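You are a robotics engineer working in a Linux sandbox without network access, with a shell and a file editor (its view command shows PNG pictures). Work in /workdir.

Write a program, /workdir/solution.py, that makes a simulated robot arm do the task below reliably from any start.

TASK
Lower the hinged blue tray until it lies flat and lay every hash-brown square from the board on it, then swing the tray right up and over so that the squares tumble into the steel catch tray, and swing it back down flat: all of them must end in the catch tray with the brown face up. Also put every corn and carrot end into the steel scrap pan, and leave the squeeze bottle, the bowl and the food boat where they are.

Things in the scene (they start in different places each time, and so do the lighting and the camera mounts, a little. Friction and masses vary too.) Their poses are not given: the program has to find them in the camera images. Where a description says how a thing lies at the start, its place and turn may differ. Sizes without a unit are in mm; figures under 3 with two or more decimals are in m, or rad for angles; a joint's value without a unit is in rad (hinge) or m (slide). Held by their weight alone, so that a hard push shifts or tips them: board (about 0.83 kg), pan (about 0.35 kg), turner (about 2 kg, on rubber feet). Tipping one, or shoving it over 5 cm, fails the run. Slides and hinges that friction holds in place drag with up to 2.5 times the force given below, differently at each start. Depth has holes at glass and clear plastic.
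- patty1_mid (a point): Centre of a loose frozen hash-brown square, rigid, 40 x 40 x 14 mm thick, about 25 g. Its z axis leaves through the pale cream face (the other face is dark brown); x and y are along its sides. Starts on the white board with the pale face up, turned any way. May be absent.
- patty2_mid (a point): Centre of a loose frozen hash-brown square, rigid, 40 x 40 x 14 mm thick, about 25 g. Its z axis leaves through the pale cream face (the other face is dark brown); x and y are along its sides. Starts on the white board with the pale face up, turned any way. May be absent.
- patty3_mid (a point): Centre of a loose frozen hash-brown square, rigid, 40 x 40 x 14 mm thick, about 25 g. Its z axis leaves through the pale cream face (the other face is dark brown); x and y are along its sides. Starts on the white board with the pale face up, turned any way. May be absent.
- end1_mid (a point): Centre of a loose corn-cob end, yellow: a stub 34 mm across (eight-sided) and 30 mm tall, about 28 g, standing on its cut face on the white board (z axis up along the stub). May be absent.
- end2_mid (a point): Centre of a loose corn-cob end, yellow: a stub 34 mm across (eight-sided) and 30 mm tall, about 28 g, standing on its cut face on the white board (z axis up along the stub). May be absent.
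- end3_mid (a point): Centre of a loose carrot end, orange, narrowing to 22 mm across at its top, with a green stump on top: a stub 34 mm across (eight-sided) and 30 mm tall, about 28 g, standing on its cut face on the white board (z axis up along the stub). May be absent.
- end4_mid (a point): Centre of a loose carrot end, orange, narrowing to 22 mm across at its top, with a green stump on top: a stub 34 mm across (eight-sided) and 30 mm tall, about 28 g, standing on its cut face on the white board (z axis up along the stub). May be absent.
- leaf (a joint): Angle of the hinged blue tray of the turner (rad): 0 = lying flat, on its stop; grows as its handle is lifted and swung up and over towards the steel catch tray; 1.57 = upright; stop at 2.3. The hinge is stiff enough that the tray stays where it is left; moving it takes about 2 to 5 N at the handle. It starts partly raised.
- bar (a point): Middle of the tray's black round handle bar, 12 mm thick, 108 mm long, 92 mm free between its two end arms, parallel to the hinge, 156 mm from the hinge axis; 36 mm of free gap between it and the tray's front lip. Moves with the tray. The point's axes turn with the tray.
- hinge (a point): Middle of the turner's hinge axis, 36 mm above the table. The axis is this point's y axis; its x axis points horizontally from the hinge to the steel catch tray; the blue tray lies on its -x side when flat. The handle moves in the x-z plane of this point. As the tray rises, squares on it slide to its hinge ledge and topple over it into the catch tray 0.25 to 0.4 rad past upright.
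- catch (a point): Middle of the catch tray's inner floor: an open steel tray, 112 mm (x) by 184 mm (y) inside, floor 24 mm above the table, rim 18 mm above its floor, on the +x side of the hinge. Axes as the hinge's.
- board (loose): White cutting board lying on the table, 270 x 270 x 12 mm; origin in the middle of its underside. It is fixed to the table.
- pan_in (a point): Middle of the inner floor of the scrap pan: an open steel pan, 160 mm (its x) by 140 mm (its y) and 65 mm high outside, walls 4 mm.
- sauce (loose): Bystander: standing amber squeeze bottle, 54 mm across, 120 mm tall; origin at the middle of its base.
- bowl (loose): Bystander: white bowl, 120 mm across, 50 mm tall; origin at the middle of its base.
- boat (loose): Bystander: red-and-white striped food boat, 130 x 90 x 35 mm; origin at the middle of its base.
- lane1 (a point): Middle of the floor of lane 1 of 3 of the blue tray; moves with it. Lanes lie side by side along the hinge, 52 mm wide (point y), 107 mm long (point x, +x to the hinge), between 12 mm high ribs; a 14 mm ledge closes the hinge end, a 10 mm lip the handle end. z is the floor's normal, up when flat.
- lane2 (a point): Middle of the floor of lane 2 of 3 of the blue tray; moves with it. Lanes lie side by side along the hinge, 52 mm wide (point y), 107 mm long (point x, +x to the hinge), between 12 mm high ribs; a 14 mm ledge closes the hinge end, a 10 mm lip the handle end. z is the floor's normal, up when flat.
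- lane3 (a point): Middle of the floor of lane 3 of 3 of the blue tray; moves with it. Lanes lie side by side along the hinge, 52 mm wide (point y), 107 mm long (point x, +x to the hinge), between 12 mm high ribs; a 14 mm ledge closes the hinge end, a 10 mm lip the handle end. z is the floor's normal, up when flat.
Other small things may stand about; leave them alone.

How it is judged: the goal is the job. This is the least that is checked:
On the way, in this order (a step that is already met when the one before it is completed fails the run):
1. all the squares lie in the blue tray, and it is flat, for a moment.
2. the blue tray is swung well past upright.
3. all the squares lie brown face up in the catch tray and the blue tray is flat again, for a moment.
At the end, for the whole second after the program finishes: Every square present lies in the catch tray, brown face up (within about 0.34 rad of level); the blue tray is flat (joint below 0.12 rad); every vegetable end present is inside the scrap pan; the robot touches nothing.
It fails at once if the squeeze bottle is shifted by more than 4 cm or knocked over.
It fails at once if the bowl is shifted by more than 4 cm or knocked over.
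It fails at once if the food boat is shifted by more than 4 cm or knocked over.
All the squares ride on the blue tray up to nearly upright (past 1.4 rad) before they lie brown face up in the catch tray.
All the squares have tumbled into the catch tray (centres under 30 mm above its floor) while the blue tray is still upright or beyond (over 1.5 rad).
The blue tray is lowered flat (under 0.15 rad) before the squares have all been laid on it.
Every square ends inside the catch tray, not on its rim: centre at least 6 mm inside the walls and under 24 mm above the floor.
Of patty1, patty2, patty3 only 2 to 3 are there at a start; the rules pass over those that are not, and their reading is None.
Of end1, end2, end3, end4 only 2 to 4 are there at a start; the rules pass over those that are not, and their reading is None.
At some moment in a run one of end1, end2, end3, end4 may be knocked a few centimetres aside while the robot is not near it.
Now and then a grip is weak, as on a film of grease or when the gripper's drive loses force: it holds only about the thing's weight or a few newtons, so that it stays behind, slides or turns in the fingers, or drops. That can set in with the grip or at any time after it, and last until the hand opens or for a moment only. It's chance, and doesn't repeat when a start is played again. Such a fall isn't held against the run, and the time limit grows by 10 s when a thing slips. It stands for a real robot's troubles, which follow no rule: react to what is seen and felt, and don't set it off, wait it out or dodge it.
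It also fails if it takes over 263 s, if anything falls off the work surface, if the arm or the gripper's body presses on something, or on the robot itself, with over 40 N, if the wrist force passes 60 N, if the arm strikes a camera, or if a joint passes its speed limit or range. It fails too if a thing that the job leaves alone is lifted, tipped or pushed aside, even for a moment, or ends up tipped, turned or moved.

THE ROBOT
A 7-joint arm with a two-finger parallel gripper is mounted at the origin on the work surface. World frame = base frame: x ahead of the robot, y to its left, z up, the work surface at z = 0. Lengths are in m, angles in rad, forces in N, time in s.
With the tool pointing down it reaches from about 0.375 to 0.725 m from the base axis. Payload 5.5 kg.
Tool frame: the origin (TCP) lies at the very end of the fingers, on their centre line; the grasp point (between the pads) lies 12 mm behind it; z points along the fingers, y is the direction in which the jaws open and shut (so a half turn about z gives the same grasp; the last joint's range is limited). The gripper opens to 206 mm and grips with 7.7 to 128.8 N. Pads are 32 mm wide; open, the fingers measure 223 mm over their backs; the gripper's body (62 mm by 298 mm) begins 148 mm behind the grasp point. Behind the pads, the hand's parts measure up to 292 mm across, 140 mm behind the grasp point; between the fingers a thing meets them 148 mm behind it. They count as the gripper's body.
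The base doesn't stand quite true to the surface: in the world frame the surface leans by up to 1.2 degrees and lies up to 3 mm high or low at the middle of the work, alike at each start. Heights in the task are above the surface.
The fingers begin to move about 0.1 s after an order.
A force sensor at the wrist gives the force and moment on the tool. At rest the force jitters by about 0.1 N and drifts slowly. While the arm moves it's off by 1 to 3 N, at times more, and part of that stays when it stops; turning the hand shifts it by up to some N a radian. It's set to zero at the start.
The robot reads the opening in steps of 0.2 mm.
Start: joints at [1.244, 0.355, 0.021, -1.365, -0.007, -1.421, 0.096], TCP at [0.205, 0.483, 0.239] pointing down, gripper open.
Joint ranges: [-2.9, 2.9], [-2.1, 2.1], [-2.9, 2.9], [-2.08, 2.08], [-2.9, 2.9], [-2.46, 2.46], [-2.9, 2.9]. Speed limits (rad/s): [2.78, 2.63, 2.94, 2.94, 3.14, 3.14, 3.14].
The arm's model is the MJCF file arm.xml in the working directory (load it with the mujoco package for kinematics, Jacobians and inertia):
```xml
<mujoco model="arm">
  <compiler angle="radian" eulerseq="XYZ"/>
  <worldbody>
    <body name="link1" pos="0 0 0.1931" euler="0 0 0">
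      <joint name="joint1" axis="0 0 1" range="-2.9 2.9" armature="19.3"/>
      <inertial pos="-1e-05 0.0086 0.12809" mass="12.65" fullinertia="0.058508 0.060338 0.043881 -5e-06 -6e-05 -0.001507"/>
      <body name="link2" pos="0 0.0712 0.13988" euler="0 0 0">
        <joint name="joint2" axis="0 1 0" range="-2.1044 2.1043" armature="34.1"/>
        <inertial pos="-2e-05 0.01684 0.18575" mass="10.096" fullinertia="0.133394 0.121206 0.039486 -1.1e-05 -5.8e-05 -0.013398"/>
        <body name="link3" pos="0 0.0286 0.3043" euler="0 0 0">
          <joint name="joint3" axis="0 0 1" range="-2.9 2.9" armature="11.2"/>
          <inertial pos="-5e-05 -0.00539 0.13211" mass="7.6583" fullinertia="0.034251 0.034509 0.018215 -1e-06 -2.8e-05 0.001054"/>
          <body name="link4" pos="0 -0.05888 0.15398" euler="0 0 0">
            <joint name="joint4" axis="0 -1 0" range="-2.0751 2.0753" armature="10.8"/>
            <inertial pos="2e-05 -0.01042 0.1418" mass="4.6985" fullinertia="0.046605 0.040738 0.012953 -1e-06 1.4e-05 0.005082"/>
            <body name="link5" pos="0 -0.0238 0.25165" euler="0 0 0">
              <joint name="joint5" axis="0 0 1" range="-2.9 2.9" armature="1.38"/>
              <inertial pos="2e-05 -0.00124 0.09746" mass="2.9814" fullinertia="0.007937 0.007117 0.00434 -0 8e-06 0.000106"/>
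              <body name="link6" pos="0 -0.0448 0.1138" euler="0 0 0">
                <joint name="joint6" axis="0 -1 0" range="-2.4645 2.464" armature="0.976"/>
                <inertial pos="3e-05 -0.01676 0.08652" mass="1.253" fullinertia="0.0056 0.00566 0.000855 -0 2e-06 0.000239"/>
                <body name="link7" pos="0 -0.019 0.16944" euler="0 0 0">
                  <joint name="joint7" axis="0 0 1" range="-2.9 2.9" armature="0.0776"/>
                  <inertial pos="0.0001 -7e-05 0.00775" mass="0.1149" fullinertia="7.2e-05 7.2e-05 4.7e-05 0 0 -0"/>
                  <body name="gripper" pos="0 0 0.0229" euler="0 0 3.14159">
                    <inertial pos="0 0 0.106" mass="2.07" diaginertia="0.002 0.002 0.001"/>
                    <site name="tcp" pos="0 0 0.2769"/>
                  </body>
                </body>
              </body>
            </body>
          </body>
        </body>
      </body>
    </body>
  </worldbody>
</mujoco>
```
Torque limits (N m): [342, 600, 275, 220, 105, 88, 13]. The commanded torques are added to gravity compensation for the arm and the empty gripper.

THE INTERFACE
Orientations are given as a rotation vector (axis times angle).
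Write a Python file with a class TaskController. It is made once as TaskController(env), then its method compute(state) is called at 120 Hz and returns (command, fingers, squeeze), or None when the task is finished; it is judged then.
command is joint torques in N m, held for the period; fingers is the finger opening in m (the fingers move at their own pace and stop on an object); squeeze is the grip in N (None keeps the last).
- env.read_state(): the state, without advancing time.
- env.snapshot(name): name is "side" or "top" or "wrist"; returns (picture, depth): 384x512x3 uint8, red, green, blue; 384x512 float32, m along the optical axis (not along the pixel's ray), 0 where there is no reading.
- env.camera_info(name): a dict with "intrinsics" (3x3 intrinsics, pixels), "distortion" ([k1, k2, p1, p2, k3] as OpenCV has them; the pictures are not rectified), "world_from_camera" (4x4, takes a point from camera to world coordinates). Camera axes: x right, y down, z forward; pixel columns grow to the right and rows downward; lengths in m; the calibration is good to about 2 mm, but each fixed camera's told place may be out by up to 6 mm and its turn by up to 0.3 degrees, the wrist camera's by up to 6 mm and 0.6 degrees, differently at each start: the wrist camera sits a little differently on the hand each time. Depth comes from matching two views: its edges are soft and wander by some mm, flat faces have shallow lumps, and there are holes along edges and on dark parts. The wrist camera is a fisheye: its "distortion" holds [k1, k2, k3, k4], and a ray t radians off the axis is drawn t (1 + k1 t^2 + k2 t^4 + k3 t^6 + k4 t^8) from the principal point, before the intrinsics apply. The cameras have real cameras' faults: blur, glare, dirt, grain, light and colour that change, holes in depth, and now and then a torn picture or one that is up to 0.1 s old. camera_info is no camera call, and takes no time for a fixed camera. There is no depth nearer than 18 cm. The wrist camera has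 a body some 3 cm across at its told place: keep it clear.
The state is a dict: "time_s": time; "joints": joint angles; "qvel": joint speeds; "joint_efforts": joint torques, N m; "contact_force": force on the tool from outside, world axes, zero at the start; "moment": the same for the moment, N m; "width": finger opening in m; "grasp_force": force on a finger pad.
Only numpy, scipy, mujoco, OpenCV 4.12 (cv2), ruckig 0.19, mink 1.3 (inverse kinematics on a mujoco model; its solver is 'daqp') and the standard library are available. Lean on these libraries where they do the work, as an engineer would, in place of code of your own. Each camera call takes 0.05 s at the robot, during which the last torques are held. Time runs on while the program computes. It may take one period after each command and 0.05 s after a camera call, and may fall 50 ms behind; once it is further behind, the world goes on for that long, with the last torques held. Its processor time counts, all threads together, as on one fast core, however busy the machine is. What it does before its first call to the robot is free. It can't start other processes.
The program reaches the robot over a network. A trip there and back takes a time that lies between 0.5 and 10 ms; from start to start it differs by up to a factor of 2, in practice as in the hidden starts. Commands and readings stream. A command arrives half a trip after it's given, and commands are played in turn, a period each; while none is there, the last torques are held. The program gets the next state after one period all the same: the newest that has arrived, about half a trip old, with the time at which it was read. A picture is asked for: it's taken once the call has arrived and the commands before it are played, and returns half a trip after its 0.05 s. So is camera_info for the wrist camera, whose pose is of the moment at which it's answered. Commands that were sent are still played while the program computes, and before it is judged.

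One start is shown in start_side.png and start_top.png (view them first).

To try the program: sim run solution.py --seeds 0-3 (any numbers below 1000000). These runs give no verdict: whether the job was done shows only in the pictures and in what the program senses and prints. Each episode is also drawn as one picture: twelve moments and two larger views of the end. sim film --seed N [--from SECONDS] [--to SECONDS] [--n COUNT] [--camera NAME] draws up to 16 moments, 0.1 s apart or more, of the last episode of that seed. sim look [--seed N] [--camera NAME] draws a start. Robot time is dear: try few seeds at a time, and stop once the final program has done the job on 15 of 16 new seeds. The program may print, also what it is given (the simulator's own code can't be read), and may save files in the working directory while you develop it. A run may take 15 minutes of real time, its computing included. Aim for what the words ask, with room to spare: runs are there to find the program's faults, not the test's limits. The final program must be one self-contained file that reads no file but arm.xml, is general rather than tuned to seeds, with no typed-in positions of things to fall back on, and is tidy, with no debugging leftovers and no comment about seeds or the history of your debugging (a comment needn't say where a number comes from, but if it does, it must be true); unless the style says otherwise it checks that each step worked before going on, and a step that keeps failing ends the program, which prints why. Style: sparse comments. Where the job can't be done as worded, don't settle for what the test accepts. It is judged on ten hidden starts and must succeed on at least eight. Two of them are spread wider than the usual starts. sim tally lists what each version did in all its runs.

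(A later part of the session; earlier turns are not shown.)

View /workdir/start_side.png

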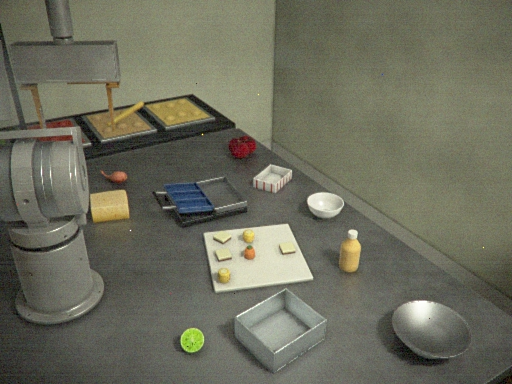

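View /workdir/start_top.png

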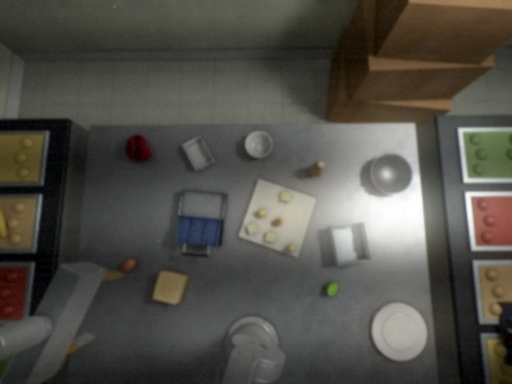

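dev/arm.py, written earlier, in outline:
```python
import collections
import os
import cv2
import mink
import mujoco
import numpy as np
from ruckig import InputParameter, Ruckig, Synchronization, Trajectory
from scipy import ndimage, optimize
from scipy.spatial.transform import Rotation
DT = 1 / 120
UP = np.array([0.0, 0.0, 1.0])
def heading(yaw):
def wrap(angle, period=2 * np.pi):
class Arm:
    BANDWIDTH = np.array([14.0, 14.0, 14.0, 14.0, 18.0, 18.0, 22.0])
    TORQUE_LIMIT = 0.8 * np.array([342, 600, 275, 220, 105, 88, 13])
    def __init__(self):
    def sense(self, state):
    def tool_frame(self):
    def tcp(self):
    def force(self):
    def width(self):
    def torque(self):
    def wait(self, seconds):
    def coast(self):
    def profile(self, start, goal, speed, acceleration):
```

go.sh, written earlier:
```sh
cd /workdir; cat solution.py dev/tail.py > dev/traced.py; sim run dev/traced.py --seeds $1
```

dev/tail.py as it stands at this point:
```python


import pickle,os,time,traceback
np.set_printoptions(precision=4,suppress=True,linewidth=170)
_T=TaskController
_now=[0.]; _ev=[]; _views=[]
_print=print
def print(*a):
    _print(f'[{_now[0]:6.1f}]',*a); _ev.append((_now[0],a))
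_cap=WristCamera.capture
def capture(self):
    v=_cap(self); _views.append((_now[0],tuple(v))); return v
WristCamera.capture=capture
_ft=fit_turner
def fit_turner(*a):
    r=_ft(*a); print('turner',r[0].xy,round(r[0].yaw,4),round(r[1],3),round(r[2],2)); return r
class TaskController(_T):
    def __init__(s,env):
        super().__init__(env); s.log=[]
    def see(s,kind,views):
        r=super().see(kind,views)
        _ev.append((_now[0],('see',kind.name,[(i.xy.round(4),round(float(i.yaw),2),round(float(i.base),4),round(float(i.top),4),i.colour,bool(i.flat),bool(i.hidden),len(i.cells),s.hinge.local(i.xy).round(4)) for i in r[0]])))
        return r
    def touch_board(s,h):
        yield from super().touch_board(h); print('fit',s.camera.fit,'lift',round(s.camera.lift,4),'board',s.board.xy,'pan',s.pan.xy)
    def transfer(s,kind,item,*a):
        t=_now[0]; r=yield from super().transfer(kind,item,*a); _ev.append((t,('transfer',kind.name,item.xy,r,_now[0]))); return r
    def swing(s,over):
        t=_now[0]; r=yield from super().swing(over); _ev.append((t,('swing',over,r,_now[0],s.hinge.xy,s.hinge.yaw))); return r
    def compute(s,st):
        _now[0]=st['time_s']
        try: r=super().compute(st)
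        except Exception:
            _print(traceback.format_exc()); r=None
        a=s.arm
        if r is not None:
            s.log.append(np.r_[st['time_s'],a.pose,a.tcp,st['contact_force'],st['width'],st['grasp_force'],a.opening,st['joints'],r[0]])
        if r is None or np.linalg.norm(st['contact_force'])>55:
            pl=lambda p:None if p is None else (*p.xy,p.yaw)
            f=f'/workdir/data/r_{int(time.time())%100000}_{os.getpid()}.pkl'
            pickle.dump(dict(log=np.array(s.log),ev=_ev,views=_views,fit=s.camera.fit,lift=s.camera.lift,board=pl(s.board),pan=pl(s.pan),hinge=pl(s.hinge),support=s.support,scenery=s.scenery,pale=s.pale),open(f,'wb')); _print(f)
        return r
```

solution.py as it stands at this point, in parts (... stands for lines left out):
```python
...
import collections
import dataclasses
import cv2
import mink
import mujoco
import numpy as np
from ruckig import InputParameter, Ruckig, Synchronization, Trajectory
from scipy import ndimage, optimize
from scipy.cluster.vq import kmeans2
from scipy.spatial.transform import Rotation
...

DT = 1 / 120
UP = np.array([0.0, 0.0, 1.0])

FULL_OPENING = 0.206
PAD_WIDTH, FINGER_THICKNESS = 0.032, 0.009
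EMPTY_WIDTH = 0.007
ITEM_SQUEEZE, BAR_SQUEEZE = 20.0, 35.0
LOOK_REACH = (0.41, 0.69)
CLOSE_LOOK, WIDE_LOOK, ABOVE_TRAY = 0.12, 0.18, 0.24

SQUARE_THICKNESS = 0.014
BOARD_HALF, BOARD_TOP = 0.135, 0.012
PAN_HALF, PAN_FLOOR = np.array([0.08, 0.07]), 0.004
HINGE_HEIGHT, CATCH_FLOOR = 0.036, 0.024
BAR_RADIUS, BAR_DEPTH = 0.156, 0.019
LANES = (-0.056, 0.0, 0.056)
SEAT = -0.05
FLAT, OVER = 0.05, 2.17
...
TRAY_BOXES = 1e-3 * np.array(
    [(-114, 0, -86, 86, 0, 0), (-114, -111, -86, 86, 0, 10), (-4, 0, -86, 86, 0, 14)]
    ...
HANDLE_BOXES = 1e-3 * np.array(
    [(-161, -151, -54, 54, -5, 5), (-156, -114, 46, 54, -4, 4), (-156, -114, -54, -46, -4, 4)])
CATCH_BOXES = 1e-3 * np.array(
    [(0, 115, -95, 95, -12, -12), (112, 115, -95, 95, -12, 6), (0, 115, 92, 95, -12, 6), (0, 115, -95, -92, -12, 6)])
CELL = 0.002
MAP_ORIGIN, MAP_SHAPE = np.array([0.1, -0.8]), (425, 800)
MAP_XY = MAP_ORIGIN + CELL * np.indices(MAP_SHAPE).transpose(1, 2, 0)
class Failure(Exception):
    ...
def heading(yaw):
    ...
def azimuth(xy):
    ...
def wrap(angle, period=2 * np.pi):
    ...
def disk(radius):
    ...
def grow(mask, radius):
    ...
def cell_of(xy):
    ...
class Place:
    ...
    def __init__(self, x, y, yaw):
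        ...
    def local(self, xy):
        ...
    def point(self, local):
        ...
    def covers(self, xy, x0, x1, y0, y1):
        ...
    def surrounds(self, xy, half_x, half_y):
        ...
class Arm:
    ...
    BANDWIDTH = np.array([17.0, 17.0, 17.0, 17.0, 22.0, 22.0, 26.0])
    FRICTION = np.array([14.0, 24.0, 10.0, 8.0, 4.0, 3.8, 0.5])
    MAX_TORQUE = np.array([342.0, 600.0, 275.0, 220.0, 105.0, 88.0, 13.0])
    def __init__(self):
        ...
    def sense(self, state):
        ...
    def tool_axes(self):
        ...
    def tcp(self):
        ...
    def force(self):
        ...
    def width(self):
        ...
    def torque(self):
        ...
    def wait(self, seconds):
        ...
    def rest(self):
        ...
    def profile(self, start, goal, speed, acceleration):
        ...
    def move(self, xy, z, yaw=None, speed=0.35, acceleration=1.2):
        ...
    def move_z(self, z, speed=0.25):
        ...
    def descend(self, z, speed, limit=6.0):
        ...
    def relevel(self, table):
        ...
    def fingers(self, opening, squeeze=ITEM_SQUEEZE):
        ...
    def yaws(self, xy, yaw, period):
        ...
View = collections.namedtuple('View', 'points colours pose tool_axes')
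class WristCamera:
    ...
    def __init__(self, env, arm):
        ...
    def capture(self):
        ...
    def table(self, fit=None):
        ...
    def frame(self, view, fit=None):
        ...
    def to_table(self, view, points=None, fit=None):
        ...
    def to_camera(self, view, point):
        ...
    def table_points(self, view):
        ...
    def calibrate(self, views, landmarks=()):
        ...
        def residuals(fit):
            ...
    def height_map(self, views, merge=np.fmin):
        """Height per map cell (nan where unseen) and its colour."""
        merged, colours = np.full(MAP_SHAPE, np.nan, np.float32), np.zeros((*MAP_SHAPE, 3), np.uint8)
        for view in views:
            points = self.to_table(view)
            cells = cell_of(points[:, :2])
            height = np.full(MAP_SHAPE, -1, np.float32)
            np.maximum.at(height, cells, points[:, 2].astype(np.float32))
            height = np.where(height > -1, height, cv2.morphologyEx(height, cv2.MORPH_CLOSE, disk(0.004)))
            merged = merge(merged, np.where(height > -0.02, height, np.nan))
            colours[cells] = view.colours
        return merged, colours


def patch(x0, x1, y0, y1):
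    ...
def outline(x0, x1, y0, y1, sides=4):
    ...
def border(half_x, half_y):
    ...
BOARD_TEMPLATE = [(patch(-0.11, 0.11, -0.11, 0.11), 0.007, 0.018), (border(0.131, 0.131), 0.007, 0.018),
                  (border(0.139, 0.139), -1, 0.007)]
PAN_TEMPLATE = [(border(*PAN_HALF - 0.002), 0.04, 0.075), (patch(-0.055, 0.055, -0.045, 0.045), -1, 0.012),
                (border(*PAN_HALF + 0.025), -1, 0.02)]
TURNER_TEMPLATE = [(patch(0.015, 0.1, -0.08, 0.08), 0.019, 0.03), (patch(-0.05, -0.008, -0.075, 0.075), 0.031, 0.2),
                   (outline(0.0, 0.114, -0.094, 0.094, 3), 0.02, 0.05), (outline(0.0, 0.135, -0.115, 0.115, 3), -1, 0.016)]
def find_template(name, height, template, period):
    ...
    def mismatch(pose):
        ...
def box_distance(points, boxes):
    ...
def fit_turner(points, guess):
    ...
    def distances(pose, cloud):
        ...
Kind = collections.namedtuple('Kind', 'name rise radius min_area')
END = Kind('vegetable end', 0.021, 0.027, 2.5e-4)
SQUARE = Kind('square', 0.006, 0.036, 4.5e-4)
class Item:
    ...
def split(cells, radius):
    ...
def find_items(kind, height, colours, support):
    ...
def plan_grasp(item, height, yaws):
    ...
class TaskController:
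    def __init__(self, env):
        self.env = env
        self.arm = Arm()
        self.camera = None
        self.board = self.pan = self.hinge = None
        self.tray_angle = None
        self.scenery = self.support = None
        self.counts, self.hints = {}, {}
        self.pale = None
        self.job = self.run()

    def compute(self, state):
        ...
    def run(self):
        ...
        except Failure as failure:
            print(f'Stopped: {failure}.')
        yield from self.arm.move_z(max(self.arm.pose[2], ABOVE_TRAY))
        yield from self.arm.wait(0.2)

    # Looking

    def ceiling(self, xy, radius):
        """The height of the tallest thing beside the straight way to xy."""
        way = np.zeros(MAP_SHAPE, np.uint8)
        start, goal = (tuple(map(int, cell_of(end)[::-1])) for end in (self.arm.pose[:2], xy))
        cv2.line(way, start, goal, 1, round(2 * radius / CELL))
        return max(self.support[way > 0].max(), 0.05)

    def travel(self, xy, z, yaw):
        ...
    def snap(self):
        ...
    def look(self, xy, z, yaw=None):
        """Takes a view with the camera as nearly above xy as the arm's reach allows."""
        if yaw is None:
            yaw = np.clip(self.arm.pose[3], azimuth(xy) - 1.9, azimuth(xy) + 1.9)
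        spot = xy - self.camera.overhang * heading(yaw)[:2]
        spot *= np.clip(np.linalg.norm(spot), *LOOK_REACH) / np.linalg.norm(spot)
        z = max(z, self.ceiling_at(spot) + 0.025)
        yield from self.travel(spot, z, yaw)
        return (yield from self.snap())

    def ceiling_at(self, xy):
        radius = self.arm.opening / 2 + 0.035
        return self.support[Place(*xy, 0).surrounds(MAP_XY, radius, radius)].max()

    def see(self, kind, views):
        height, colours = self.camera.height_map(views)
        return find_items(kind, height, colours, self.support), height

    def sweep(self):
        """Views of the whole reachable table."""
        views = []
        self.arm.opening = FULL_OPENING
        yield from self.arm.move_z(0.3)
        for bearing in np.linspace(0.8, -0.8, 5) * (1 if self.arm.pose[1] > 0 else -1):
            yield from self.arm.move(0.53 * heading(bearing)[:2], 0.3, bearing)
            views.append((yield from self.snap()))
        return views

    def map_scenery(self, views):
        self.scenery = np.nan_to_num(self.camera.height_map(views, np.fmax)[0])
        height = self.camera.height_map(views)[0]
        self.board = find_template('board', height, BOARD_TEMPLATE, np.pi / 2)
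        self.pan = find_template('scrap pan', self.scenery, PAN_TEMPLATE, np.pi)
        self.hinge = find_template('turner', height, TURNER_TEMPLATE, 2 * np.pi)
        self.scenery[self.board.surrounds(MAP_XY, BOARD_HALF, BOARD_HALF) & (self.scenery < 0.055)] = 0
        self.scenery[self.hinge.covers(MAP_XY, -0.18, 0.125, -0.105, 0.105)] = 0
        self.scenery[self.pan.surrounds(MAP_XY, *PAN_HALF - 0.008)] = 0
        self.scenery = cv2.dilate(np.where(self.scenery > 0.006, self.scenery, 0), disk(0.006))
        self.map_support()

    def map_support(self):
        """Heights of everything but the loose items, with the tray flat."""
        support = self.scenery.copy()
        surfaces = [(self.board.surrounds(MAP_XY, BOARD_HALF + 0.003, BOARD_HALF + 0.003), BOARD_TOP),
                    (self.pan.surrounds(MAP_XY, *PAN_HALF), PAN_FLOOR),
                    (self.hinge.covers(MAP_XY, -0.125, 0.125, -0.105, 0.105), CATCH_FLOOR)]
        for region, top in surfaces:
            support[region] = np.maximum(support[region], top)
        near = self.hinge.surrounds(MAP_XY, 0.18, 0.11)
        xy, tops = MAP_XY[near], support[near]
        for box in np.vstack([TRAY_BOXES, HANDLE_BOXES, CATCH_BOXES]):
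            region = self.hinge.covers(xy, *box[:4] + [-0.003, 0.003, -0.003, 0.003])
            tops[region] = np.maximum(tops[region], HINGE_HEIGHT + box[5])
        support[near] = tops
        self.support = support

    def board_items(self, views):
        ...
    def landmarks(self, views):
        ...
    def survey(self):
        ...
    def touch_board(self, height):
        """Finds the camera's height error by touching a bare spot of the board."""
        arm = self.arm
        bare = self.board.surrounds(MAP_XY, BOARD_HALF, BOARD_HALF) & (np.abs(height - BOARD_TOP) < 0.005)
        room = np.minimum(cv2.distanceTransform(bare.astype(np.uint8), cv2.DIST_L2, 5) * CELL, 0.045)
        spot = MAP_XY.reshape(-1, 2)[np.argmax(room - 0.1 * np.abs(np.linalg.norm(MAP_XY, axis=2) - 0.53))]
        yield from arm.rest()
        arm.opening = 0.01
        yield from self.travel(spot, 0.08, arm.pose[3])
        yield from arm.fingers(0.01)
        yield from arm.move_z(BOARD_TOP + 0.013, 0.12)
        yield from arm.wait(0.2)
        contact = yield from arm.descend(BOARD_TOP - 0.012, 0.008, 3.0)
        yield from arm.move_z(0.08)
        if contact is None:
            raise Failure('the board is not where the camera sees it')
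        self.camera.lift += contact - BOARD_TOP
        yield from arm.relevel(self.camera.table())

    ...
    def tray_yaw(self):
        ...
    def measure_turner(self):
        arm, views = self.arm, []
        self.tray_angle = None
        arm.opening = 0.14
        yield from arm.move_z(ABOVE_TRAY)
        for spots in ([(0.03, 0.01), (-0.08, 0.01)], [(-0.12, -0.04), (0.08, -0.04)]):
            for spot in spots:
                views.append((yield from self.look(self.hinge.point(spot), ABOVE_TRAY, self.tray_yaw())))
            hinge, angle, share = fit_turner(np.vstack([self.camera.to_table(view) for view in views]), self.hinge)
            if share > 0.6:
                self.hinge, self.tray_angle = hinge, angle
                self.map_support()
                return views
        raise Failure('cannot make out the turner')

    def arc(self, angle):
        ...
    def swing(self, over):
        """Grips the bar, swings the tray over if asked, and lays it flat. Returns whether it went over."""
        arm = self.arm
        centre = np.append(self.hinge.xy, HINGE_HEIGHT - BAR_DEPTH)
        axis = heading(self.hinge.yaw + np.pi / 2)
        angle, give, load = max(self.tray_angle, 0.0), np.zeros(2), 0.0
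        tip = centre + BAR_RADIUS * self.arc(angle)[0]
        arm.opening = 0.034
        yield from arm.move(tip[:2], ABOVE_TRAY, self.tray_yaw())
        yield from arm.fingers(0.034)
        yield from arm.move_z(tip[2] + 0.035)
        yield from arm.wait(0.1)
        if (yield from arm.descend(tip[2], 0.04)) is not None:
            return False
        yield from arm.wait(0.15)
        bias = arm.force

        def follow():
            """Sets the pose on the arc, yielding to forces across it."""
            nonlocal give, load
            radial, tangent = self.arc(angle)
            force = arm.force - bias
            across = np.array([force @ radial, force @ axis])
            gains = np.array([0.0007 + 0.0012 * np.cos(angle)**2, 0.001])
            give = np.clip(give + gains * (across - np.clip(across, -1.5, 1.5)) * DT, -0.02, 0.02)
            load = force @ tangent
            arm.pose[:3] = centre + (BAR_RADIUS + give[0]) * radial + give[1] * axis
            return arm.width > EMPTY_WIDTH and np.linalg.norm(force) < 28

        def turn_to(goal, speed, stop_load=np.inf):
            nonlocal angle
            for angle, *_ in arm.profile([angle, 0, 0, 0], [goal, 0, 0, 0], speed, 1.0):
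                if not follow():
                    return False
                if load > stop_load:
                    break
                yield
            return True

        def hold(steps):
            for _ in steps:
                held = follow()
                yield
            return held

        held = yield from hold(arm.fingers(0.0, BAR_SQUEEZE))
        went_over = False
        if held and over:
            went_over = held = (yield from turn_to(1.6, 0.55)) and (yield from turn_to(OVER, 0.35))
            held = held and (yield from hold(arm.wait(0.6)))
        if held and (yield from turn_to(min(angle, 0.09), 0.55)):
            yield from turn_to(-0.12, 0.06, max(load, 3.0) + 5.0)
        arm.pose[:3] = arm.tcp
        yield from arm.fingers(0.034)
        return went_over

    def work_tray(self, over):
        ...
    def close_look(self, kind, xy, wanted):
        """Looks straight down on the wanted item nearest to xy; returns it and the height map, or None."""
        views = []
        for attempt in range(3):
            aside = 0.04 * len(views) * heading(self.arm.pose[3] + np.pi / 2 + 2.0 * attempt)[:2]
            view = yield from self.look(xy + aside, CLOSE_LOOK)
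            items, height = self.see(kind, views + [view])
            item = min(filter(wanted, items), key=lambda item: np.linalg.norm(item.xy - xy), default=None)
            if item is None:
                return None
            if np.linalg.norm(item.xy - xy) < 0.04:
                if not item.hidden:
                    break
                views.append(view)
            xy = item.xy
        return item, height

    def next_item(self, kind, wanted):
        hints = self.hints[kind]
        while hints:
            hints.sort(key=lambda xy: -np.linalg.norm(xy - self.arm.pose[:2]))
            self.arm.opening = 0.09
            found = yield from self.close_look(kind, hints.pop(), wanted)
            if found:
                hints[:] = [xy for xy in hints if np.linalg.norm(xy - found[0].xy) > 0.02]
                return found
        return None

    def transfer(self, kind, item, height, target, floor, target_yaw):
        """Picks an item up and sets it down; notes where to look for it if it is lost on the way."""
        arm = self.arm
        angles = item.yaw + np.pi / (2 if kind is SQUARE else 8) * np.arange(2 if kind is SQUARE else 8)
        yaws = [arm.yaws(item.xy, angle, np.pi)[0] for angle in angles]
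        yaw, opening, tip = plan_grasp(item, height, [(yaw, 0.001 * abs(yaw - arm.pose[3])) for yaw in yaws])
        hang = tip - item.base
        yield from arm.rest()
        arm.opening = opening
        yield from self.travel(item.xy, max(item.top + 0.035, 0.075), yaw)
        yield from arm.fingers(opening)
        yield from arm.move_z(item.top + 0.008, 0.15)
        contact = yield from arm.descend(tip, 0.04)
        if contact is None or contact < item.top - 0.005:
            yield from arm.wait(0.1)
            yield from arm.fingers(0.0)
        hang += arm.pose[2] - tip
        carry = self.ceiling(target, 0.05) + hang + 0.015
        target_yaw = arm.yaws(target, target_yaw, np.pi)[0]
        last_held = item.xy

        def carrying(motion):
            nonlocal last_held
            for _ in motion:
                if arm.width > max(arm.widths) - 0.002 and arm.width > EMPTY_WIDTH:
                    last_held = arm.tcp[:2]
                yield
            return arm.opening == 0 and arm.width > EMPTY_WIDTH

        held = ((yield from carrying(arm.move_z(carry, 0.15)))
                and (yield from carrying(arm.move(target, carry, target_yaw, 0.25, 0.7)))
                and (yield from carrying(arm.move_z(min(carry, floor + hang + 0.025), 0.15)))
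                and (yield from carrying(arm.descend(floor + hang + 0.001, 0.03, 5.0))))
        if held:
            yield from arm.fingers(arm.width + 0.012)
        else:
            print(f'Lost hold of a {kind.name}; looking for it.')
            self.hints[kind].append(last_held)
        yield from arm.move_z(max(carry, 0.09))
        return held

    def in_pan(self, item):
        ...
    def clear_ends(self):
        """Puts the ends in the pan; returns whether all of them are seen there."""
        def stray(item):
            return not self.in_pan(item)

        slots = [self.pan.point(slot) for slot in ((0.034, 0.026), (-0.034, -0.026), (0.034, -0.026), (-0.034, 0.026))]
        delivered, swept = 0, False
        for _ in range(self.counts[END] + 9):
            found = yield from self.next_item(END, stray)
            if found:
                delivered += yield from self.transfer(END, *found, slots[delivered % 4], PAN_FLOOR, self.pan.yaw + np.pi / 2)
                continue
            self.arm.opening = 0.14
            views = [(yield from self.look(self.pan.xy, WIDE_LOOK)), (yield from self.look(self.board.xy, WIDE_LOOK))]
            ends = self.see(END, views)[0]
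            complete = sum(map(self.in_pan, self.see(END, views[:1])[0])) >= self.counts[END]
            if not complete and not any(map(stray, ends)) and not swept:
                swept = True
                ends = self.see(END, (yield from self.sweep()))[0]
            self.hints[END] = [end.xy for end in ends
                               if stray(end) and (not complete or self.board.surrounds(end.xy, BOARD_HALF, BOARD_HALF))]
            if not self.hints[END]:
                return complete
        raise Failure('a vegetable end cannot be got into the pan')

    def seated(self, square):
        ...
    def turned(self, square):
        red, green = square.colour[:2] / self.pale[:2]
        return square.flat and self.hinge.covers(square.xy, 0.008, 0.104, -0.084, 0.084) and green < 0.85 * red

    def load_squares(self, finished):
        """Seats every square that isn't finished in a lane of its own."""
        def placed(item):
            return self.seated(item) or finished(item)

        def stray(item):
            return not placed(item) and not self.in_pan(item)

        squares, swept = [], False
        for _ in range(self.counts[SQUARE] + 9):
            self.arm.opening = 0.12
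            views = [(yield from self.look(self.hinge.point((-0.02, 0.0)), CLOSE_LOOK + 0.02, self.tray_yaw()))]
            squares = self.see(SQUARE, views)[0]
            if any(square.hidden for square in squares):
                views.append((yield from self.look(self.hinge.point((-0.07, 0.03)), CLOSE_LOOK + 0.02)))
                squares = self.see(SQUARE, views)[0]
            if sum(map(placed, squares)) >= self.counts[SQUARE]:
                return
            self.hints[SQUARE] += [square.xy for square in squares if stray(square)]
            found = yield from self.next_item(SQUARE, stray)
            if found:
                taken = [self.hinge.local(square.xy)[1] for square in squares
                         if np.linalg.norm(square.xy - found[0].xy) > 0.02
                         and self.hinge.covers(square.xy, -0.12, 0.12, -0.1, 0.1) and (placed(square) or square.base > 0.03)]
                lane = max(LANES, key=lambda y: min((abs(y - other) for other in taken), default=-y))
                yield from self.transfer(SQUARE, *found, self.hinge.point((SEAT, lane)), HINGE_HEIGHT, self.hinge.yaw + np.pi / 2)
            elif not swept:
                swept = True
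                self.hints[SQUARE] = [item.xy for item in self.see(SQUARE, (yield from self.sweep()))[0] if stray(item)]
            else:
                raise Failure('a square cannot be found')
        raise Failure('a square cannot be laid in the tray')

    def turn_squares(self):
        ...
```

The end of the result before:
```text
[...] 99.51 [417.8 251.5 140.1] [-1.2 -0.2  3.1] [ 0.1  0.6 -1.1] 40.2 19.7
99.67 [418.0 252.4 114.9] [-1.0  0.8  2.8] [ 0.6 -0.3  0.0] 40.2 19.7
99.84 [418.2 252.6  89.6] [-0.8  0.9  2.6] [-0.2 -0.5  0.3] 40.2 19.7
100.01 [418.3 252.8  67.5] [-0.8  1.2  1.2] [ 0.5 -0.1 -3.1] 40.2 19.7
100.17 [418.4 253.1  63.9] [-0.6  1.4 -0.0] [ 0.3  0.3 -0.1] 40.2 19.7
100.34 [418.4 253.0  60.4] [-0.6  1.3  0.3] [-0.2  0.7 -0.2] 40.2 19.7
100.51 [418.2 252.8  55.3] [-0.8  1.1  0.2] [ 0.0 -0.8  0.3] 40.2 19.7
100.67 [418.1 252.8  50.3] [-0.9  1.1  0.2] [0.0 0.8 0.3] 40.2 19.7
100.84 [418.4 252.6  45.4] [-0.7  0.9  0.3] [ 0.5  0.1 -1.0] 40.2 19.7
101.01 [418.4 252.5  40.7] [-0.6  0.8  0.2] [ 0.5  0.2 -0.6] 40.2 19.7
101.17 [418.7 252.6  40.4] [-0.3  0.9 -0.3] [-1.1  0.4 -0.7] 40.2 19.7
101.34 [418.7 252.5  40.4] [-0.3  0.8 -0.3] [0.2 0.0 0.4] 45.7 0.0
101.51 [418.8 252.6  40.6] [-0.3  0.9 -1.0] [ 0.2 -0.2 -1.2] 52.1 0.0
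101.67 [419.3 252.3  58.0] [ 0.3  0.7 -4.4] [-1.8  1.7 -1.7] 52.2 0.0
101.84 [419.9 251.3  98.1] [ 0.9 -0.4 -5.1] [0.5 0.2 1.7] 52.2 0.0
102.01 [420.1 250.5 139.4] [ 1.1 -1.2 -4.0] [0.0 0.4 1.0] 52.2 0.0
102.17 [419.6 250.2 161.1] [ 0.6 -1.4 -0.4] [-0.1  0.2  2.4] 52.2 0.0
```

```bash
cd /workdir; python - <<'E'
s=open('solution.py').read()
def R(a,b,n=1):
    global s
    assert s.count(a)>=1,a
    s=s.replace(a,b)
def block(start,end,new):
    global s
    i=s.index(start);j=s.index(end,i);s=s[:i]+new+s[j:]
R("20.0, 35.0","20.0, 28.0")
R("CLOSE_LOOK, WIDE_LOOK, ABOVE_TRAY = 0.12, 0.18, 0.24","CLOSE_LOOK, WIDE_LOOK, ABOVE_TRAY = 0.12, 0.18, 0.24\nPROBING_SPEED = 0.022")
block("    def ceiling(self","    def snap(",'''    def ceiling(self, start, goal, radius):
        """The height of the tallest thing beside a straight way."""
        way = np.zeros(MAP_SHAPE, np.uint8)
        cv2.line(way, *(tuple(map(int, cell_of(end)[::-1])) for end in (start, goal)), 1, round(2 * radius / CELL))
        return max(self.support[way > 0].max(), 0.05)

    def travel(self, xy, z, yaw, opening):
        """Moves the empty hand over whatever is in the way; the fingers only move once they are clear."""
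        arm = self.arm
        clear = self.ceiling(arm.pose[:2], xy, max(arm.width, opening) / 2 + 0.025) + 0.025
        if arm.pose[2] < clear:
            yield from arm.move_z(clear)
        arm.opening = opening
        yield from arm.move(xy, max(z, clear), yaw)
        if z < clear:
            yield from arm.fingers(opening)
            yield from arm.move_z(z)

''')
block("        z = max(z, self.ceiling_at","    def sweep(",'''        opening = FULL_OPENING if z >= WIDE_LOOK else 0.1
        yield from self.travel(spot, max(z, self.ceiling(spot, spot, opening / 2 + 0.025) + 0.025), yaw, opening)
        return (yield from self.snap())

    def see(self, kind, views):
        height, colours = self.camera.height_map(views)
        items = find_items(kind, height, colours, self.support)
        return [item for item in items if self.surveyed[cell_of(item.xy)]], height

''')
R("""        self.arm.opening = FULL_OPENING
        yield from self.arm.move_z(0.3)
""","""        yield from self.arm.move_z(0.3)
        self.arm.opening = FULL_OPENING
""")
R("""        self.board = find_template""","""        unseen = ~ndimage.binary_fill_holes(grow(np.isfinite(height), 0.006))
        self.surveyed = ~grow(unseen, 0.03) & (np.abs(np.linalg.norm(MAP_XY, axis=2) - 0.56) < 0.24)
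        self.board = find_template""")
R("self.scenery = self.support = None","self.scenery = self.support = self.surveyed = None")
R('''"""Heights of everything but the loose items, with the tray flat."""''','''"""Heights of everything but the loose items; a tray that isn't flat fills its whole sweep."""''')
R("""CATCH_FLOOR)]
        for region""","""CATCH_FLOOR)]
        if self.tray_angle is None or self.tray_angle > FLAT:
            surfaces.append((self.hinge.covers(MAP_XY, -0.165, 0.115, -0.09, 0.09), HINGE_HEIGHT + BAR_RADIUS + 0.01))
        for region""")
R("""        arm.opening = 0.01
        yield from self.travel(spot, 0.08, arm.pose[3])""","""        yield from self.travel(spot, 0.08, arm.pose[3], 0.01)""")
R("""        arm, views = self.arm, []
        self.tray_angle = None
        arm.opening = 0.14
        yield from arm.move_z(ABOVE_TRAY)
""","""        views = []
        yield from self.arm.move_z(ABOVE_TRAY)
""")
R("""        arm.opening = 0.034
        yield from arm.move(tip[:2], ABOVE_TRAY, self.tray_yaw())
""","""        yield from self.travel(tip[:2], max(tip[2] + 0.06, 0.1), self.tray_yaw(), 0.034)
""")
R("arm.move_z(tip[2] + 0.035)","arm.move_z(tip[2] + 0.031)")
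R("arm.descend(tip[2], 0.04)","arm.descend(tip[2], PROBING_SPEED)")
block("            gains = np.array([0.0007","            load = force","""            # The bar rolls on the loaded pad; yielding to that push would work it out of the fingers.
            slack = np.array([1.5 + 14 * np.sin(angle)**2, 1.5])
            give = np.clip(give + 0.001 * (across - np.clip(across, -slack, slack)) * DT, -0.008, 0.008)
""")
R("np.linalg.norm(force) < 28","np.linalg.norm(force) < 32")
R("            self.arm.opening = 0.09\n","")
R("            self.arm.opening = 0.12\n","")
R("""        yaw, opening, tip = plan_grasp(item, height, [(yaw, 0.001 * abs(yaw - arm.pose[3])) for yaw in yaws])
        hang = tip - item.base
""","""        costs = [(yaw, 0.001 * abs(yaw - arm.pose[3])) for yaw in yaws]
        yaw, opening, tip = plan_grasp(item, np.fmax(height, self.support), costs)
""")
R("""        arm.opening = opening
        yield from self.travel(item.xy, max(item.top + 0.035, 0.075), yaw)""","""        yield from self.travel(item.xy, max(item.top + 0.035, 0.075), yaw, opening)""")
R("arm.descend(tip, 0.04)","arm.descend(tip, PROBING_SPEED)")
R("hang += arm.pose[2] - tip","hang = arm.pose[2] - item.base")
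R("self.ceiling(target, 0.05)","self.ceiling(item.xy, target, 0.05)")
R("floor + hang + 0.001, 0.03, 5.0","floor + hang + 0.001, PROBING_SPEED, 5.0")
R("floor + hang + 0.025), 0.15","floor + hang + 0.02), 0.15")
R("yield from arm.move_z(max(carry, 0.09))","yield from arm.move_z(max(arm.pose[2], 0.09))")
block("        delivered, swept = 0, False","        raise Failure('a vegetable end cannot","""        filled, swept = [], False
        for _ in range(self.counts[END] + 9):
            found = yield from self.next_item(END, stray)
            if found:
                slot = max(slots, key=lambda xy: min((np.linalg.norm(xy - other) for other in filled), default=0))
                if (yield from self.transfer(END, *found, slot, PAN_FLOOR, self.pan.yaw + np.pi / 2)):
                    filled.append(slot)
                    continue
            filled = [end.xy for end in self.see(END, [(yield from self.look(self.pan.xy, WIDE_LOOK))])[0] if self.in_pan(end)]
            if self.hints[END]:
                continue
            ends = list(filter(stray, self.see(END, [(yield from self.look(self.board.xy, WIDE_LOOK))])[0]))
            complete = len(filled) >= self.counts[END]
            if complete:
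                ends = [end for end in ends if self.board.surrounds(end.xy, BOARD_HALF, BOARD_HALF)]
            elif not ends and not swept:
                swept = True
                ends = list(filter(stray, self.see(END, (yield from self.sweep()))[0]))
            if not ends:
                return complete
            self.hints[END] = [end.xy for end in ends]
""")
R("green < 0.85 * red","green < 0.9 * red")
R("""np.zeros((*MAP_SHAPE, 3), np.uint8)
""","""np.full((*MAP_SHAPE, 3), 255, np.uint8)
""")
R("            colours[cells] = view.colours\n","            colours[cells] = np.minimum(colours[cells], view.colours)\n")
R('''"""Height per map cell (nan where unseen) and its colour."""''','''"""Height per map cell (nan where unseen) and its colour in the view with the least glare."""''')
open('solution.py','w').write(s)
s=open('dev/tail.py').read()
R("v=_cap(self); _views.append((_now[0],tuple(v))); return v","""env=self.env; got=[]
    class Spy:
        def camera_info(_,n): return env.camera_info(n)
        def snapshot(_,n): got.append(env.snapshot(n)); return got[-1]
    self.env=Spy(); v=_cap(self); self.env=env
    _views.append((_now[0],got,v.pose,v.tool_axes,self.arm.data.site_xpos[0].copy())); return v""")
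R("views=_views","views=[(t,cv2.imencode('.jpg',g[1][0],[1,92])[1],[cv2.imencode('.png',(np.clip(x[1],0,6)*5000).astype(np.uint16))[1] for x in g],*o) for t,g,*o in _views]")
R(" or np.linalg.norm(st['contact_force'])>55","")
open('dev/tail.py','w').write(s)
E
cat > dev/ev.py <<'E'
import pickle,sys,numpy as np,cv2
D=pickle.load(open(sys.argv[1],'rb'))
t0,t1=(float(sys.argv[2]),float(sys.argv[3])) if len(sys.argv)>2 else (0,0)
print('pale',D['pale'])
for e in sorted(D['ev'],key=lambda e:e[0]):
    if not t0<=e[0]<=t1: continue
    if e[1][0]=='see':
        print(round(e[0],1),'see',e[1][1])
        for i in e[1][2]: print('      ',*i)
    else: print(round(e[0],1),*e[1])
f=lambda h,m=.15:cv2.applyColorMap(np.clip((np.nan_to_num(h,nan=-1)+.01)/m*255,0,255).astype(np.uint8),cv2.COLORMAP_TURBO)
cv2.imwrite('m1.png',cv2.resize(f(D['support'])[::-1,::-1],None,fx=1.5,fy=1.5))
o=[]
for t,j,d,*_ in D['views']:
    if t0<=t<=t1:
        im=np.clip(cv2.imdecode(j,1)[:300,:,::-1]*1.5,0,255).astype(np.uint8);cv2.putText(im,f'{t:.1f}',(5,20),0,.7,(0,255,255),2);o.append(im)
o=o[:16]
if o:
    while len(o)%4:o.append(o[0]*0)
    cv2.imwrite('m2.png',np.vstack([np.hstack(o[i:i+4]) for i in range(0,len(o),4)]))
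E
bash dev/go.sh 2-3
```

```text
seed 2: ran (149.45 s, 3.44 s of it while the program computed)
  peaks (forces smoothed over 0.04 s; joint_speed as a share of its limit): {'wrist_N': 29.6, 'joint_speed': 0.56}
  printed:
    [  15.0] Found 3 squares and 4 vegetable ends.
    [  21.6] fit [ 0.0004 -0.0033 -0.0049  0.0045  0.0005 -0.018  -0.0024 -0.0021] lift 0.0024 board [ 0.5667 -0.0819] pan [ 0.3909 -0.4138]
    [  25.3] turner [0.5544 0.3714] 6.1985 0.349 0.95
    [  36.3] turner [0.554  0.3717] 6.1975 0.007 0.96
    [ 129.5] turner [0.5203 0.3741] 6.1965 1.527 0.7
    [ 129.5] The tray stands at 1.53 rad; gripping it again.
    [ 141.9] turner [0.5197 0.3748] 6.1967 0.008 0.84
    [ 146.8] Done: the squares are turned and the ends are in the pan.
    /workdir/data/r_15083_10890.pkl
seed 3: ran (113.07 s, 2.91 s of it while the program computed)
  peaks (forces smoothed over 0.04 s; joint_speed as a share of its limit): {'wrist_N': 30.46, 'joint_speed': 0.56}
  printed:
    [  15.0] Found 3 squares and 2 vegetable ends.
    [  21.9] fit [ 0.0037  0.0044  0.0027 -0.0007  0.0004 -0.0178 -0.0023  0.0029] lift -0.0025 board [ 0.6013 -0.0161] pan [ 0.4094 -0.3815]
    [  25.6] turner [0.5048 0.3215] 6.2858 0.347 0.95
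    [  36.7] turner [0.5049 0.3212] 6.29 0.004 0.97
    [ 108.8] turner [0.5053 0.323 ] 6.272 -0.023 0.51
    [ 111.1] turner [0.5068 0.3218] 6.3315 -0.019 0.45
    [ 111.1] Stopped: cannot make out the turner.
    /workdir/data/r_15007_10889.pkl
seed 2 drawn, picture: /workdir/pics/film_5_2.png
seed 3 drawn, picture: /workdir/pics/film_5_3.png
2 run
```

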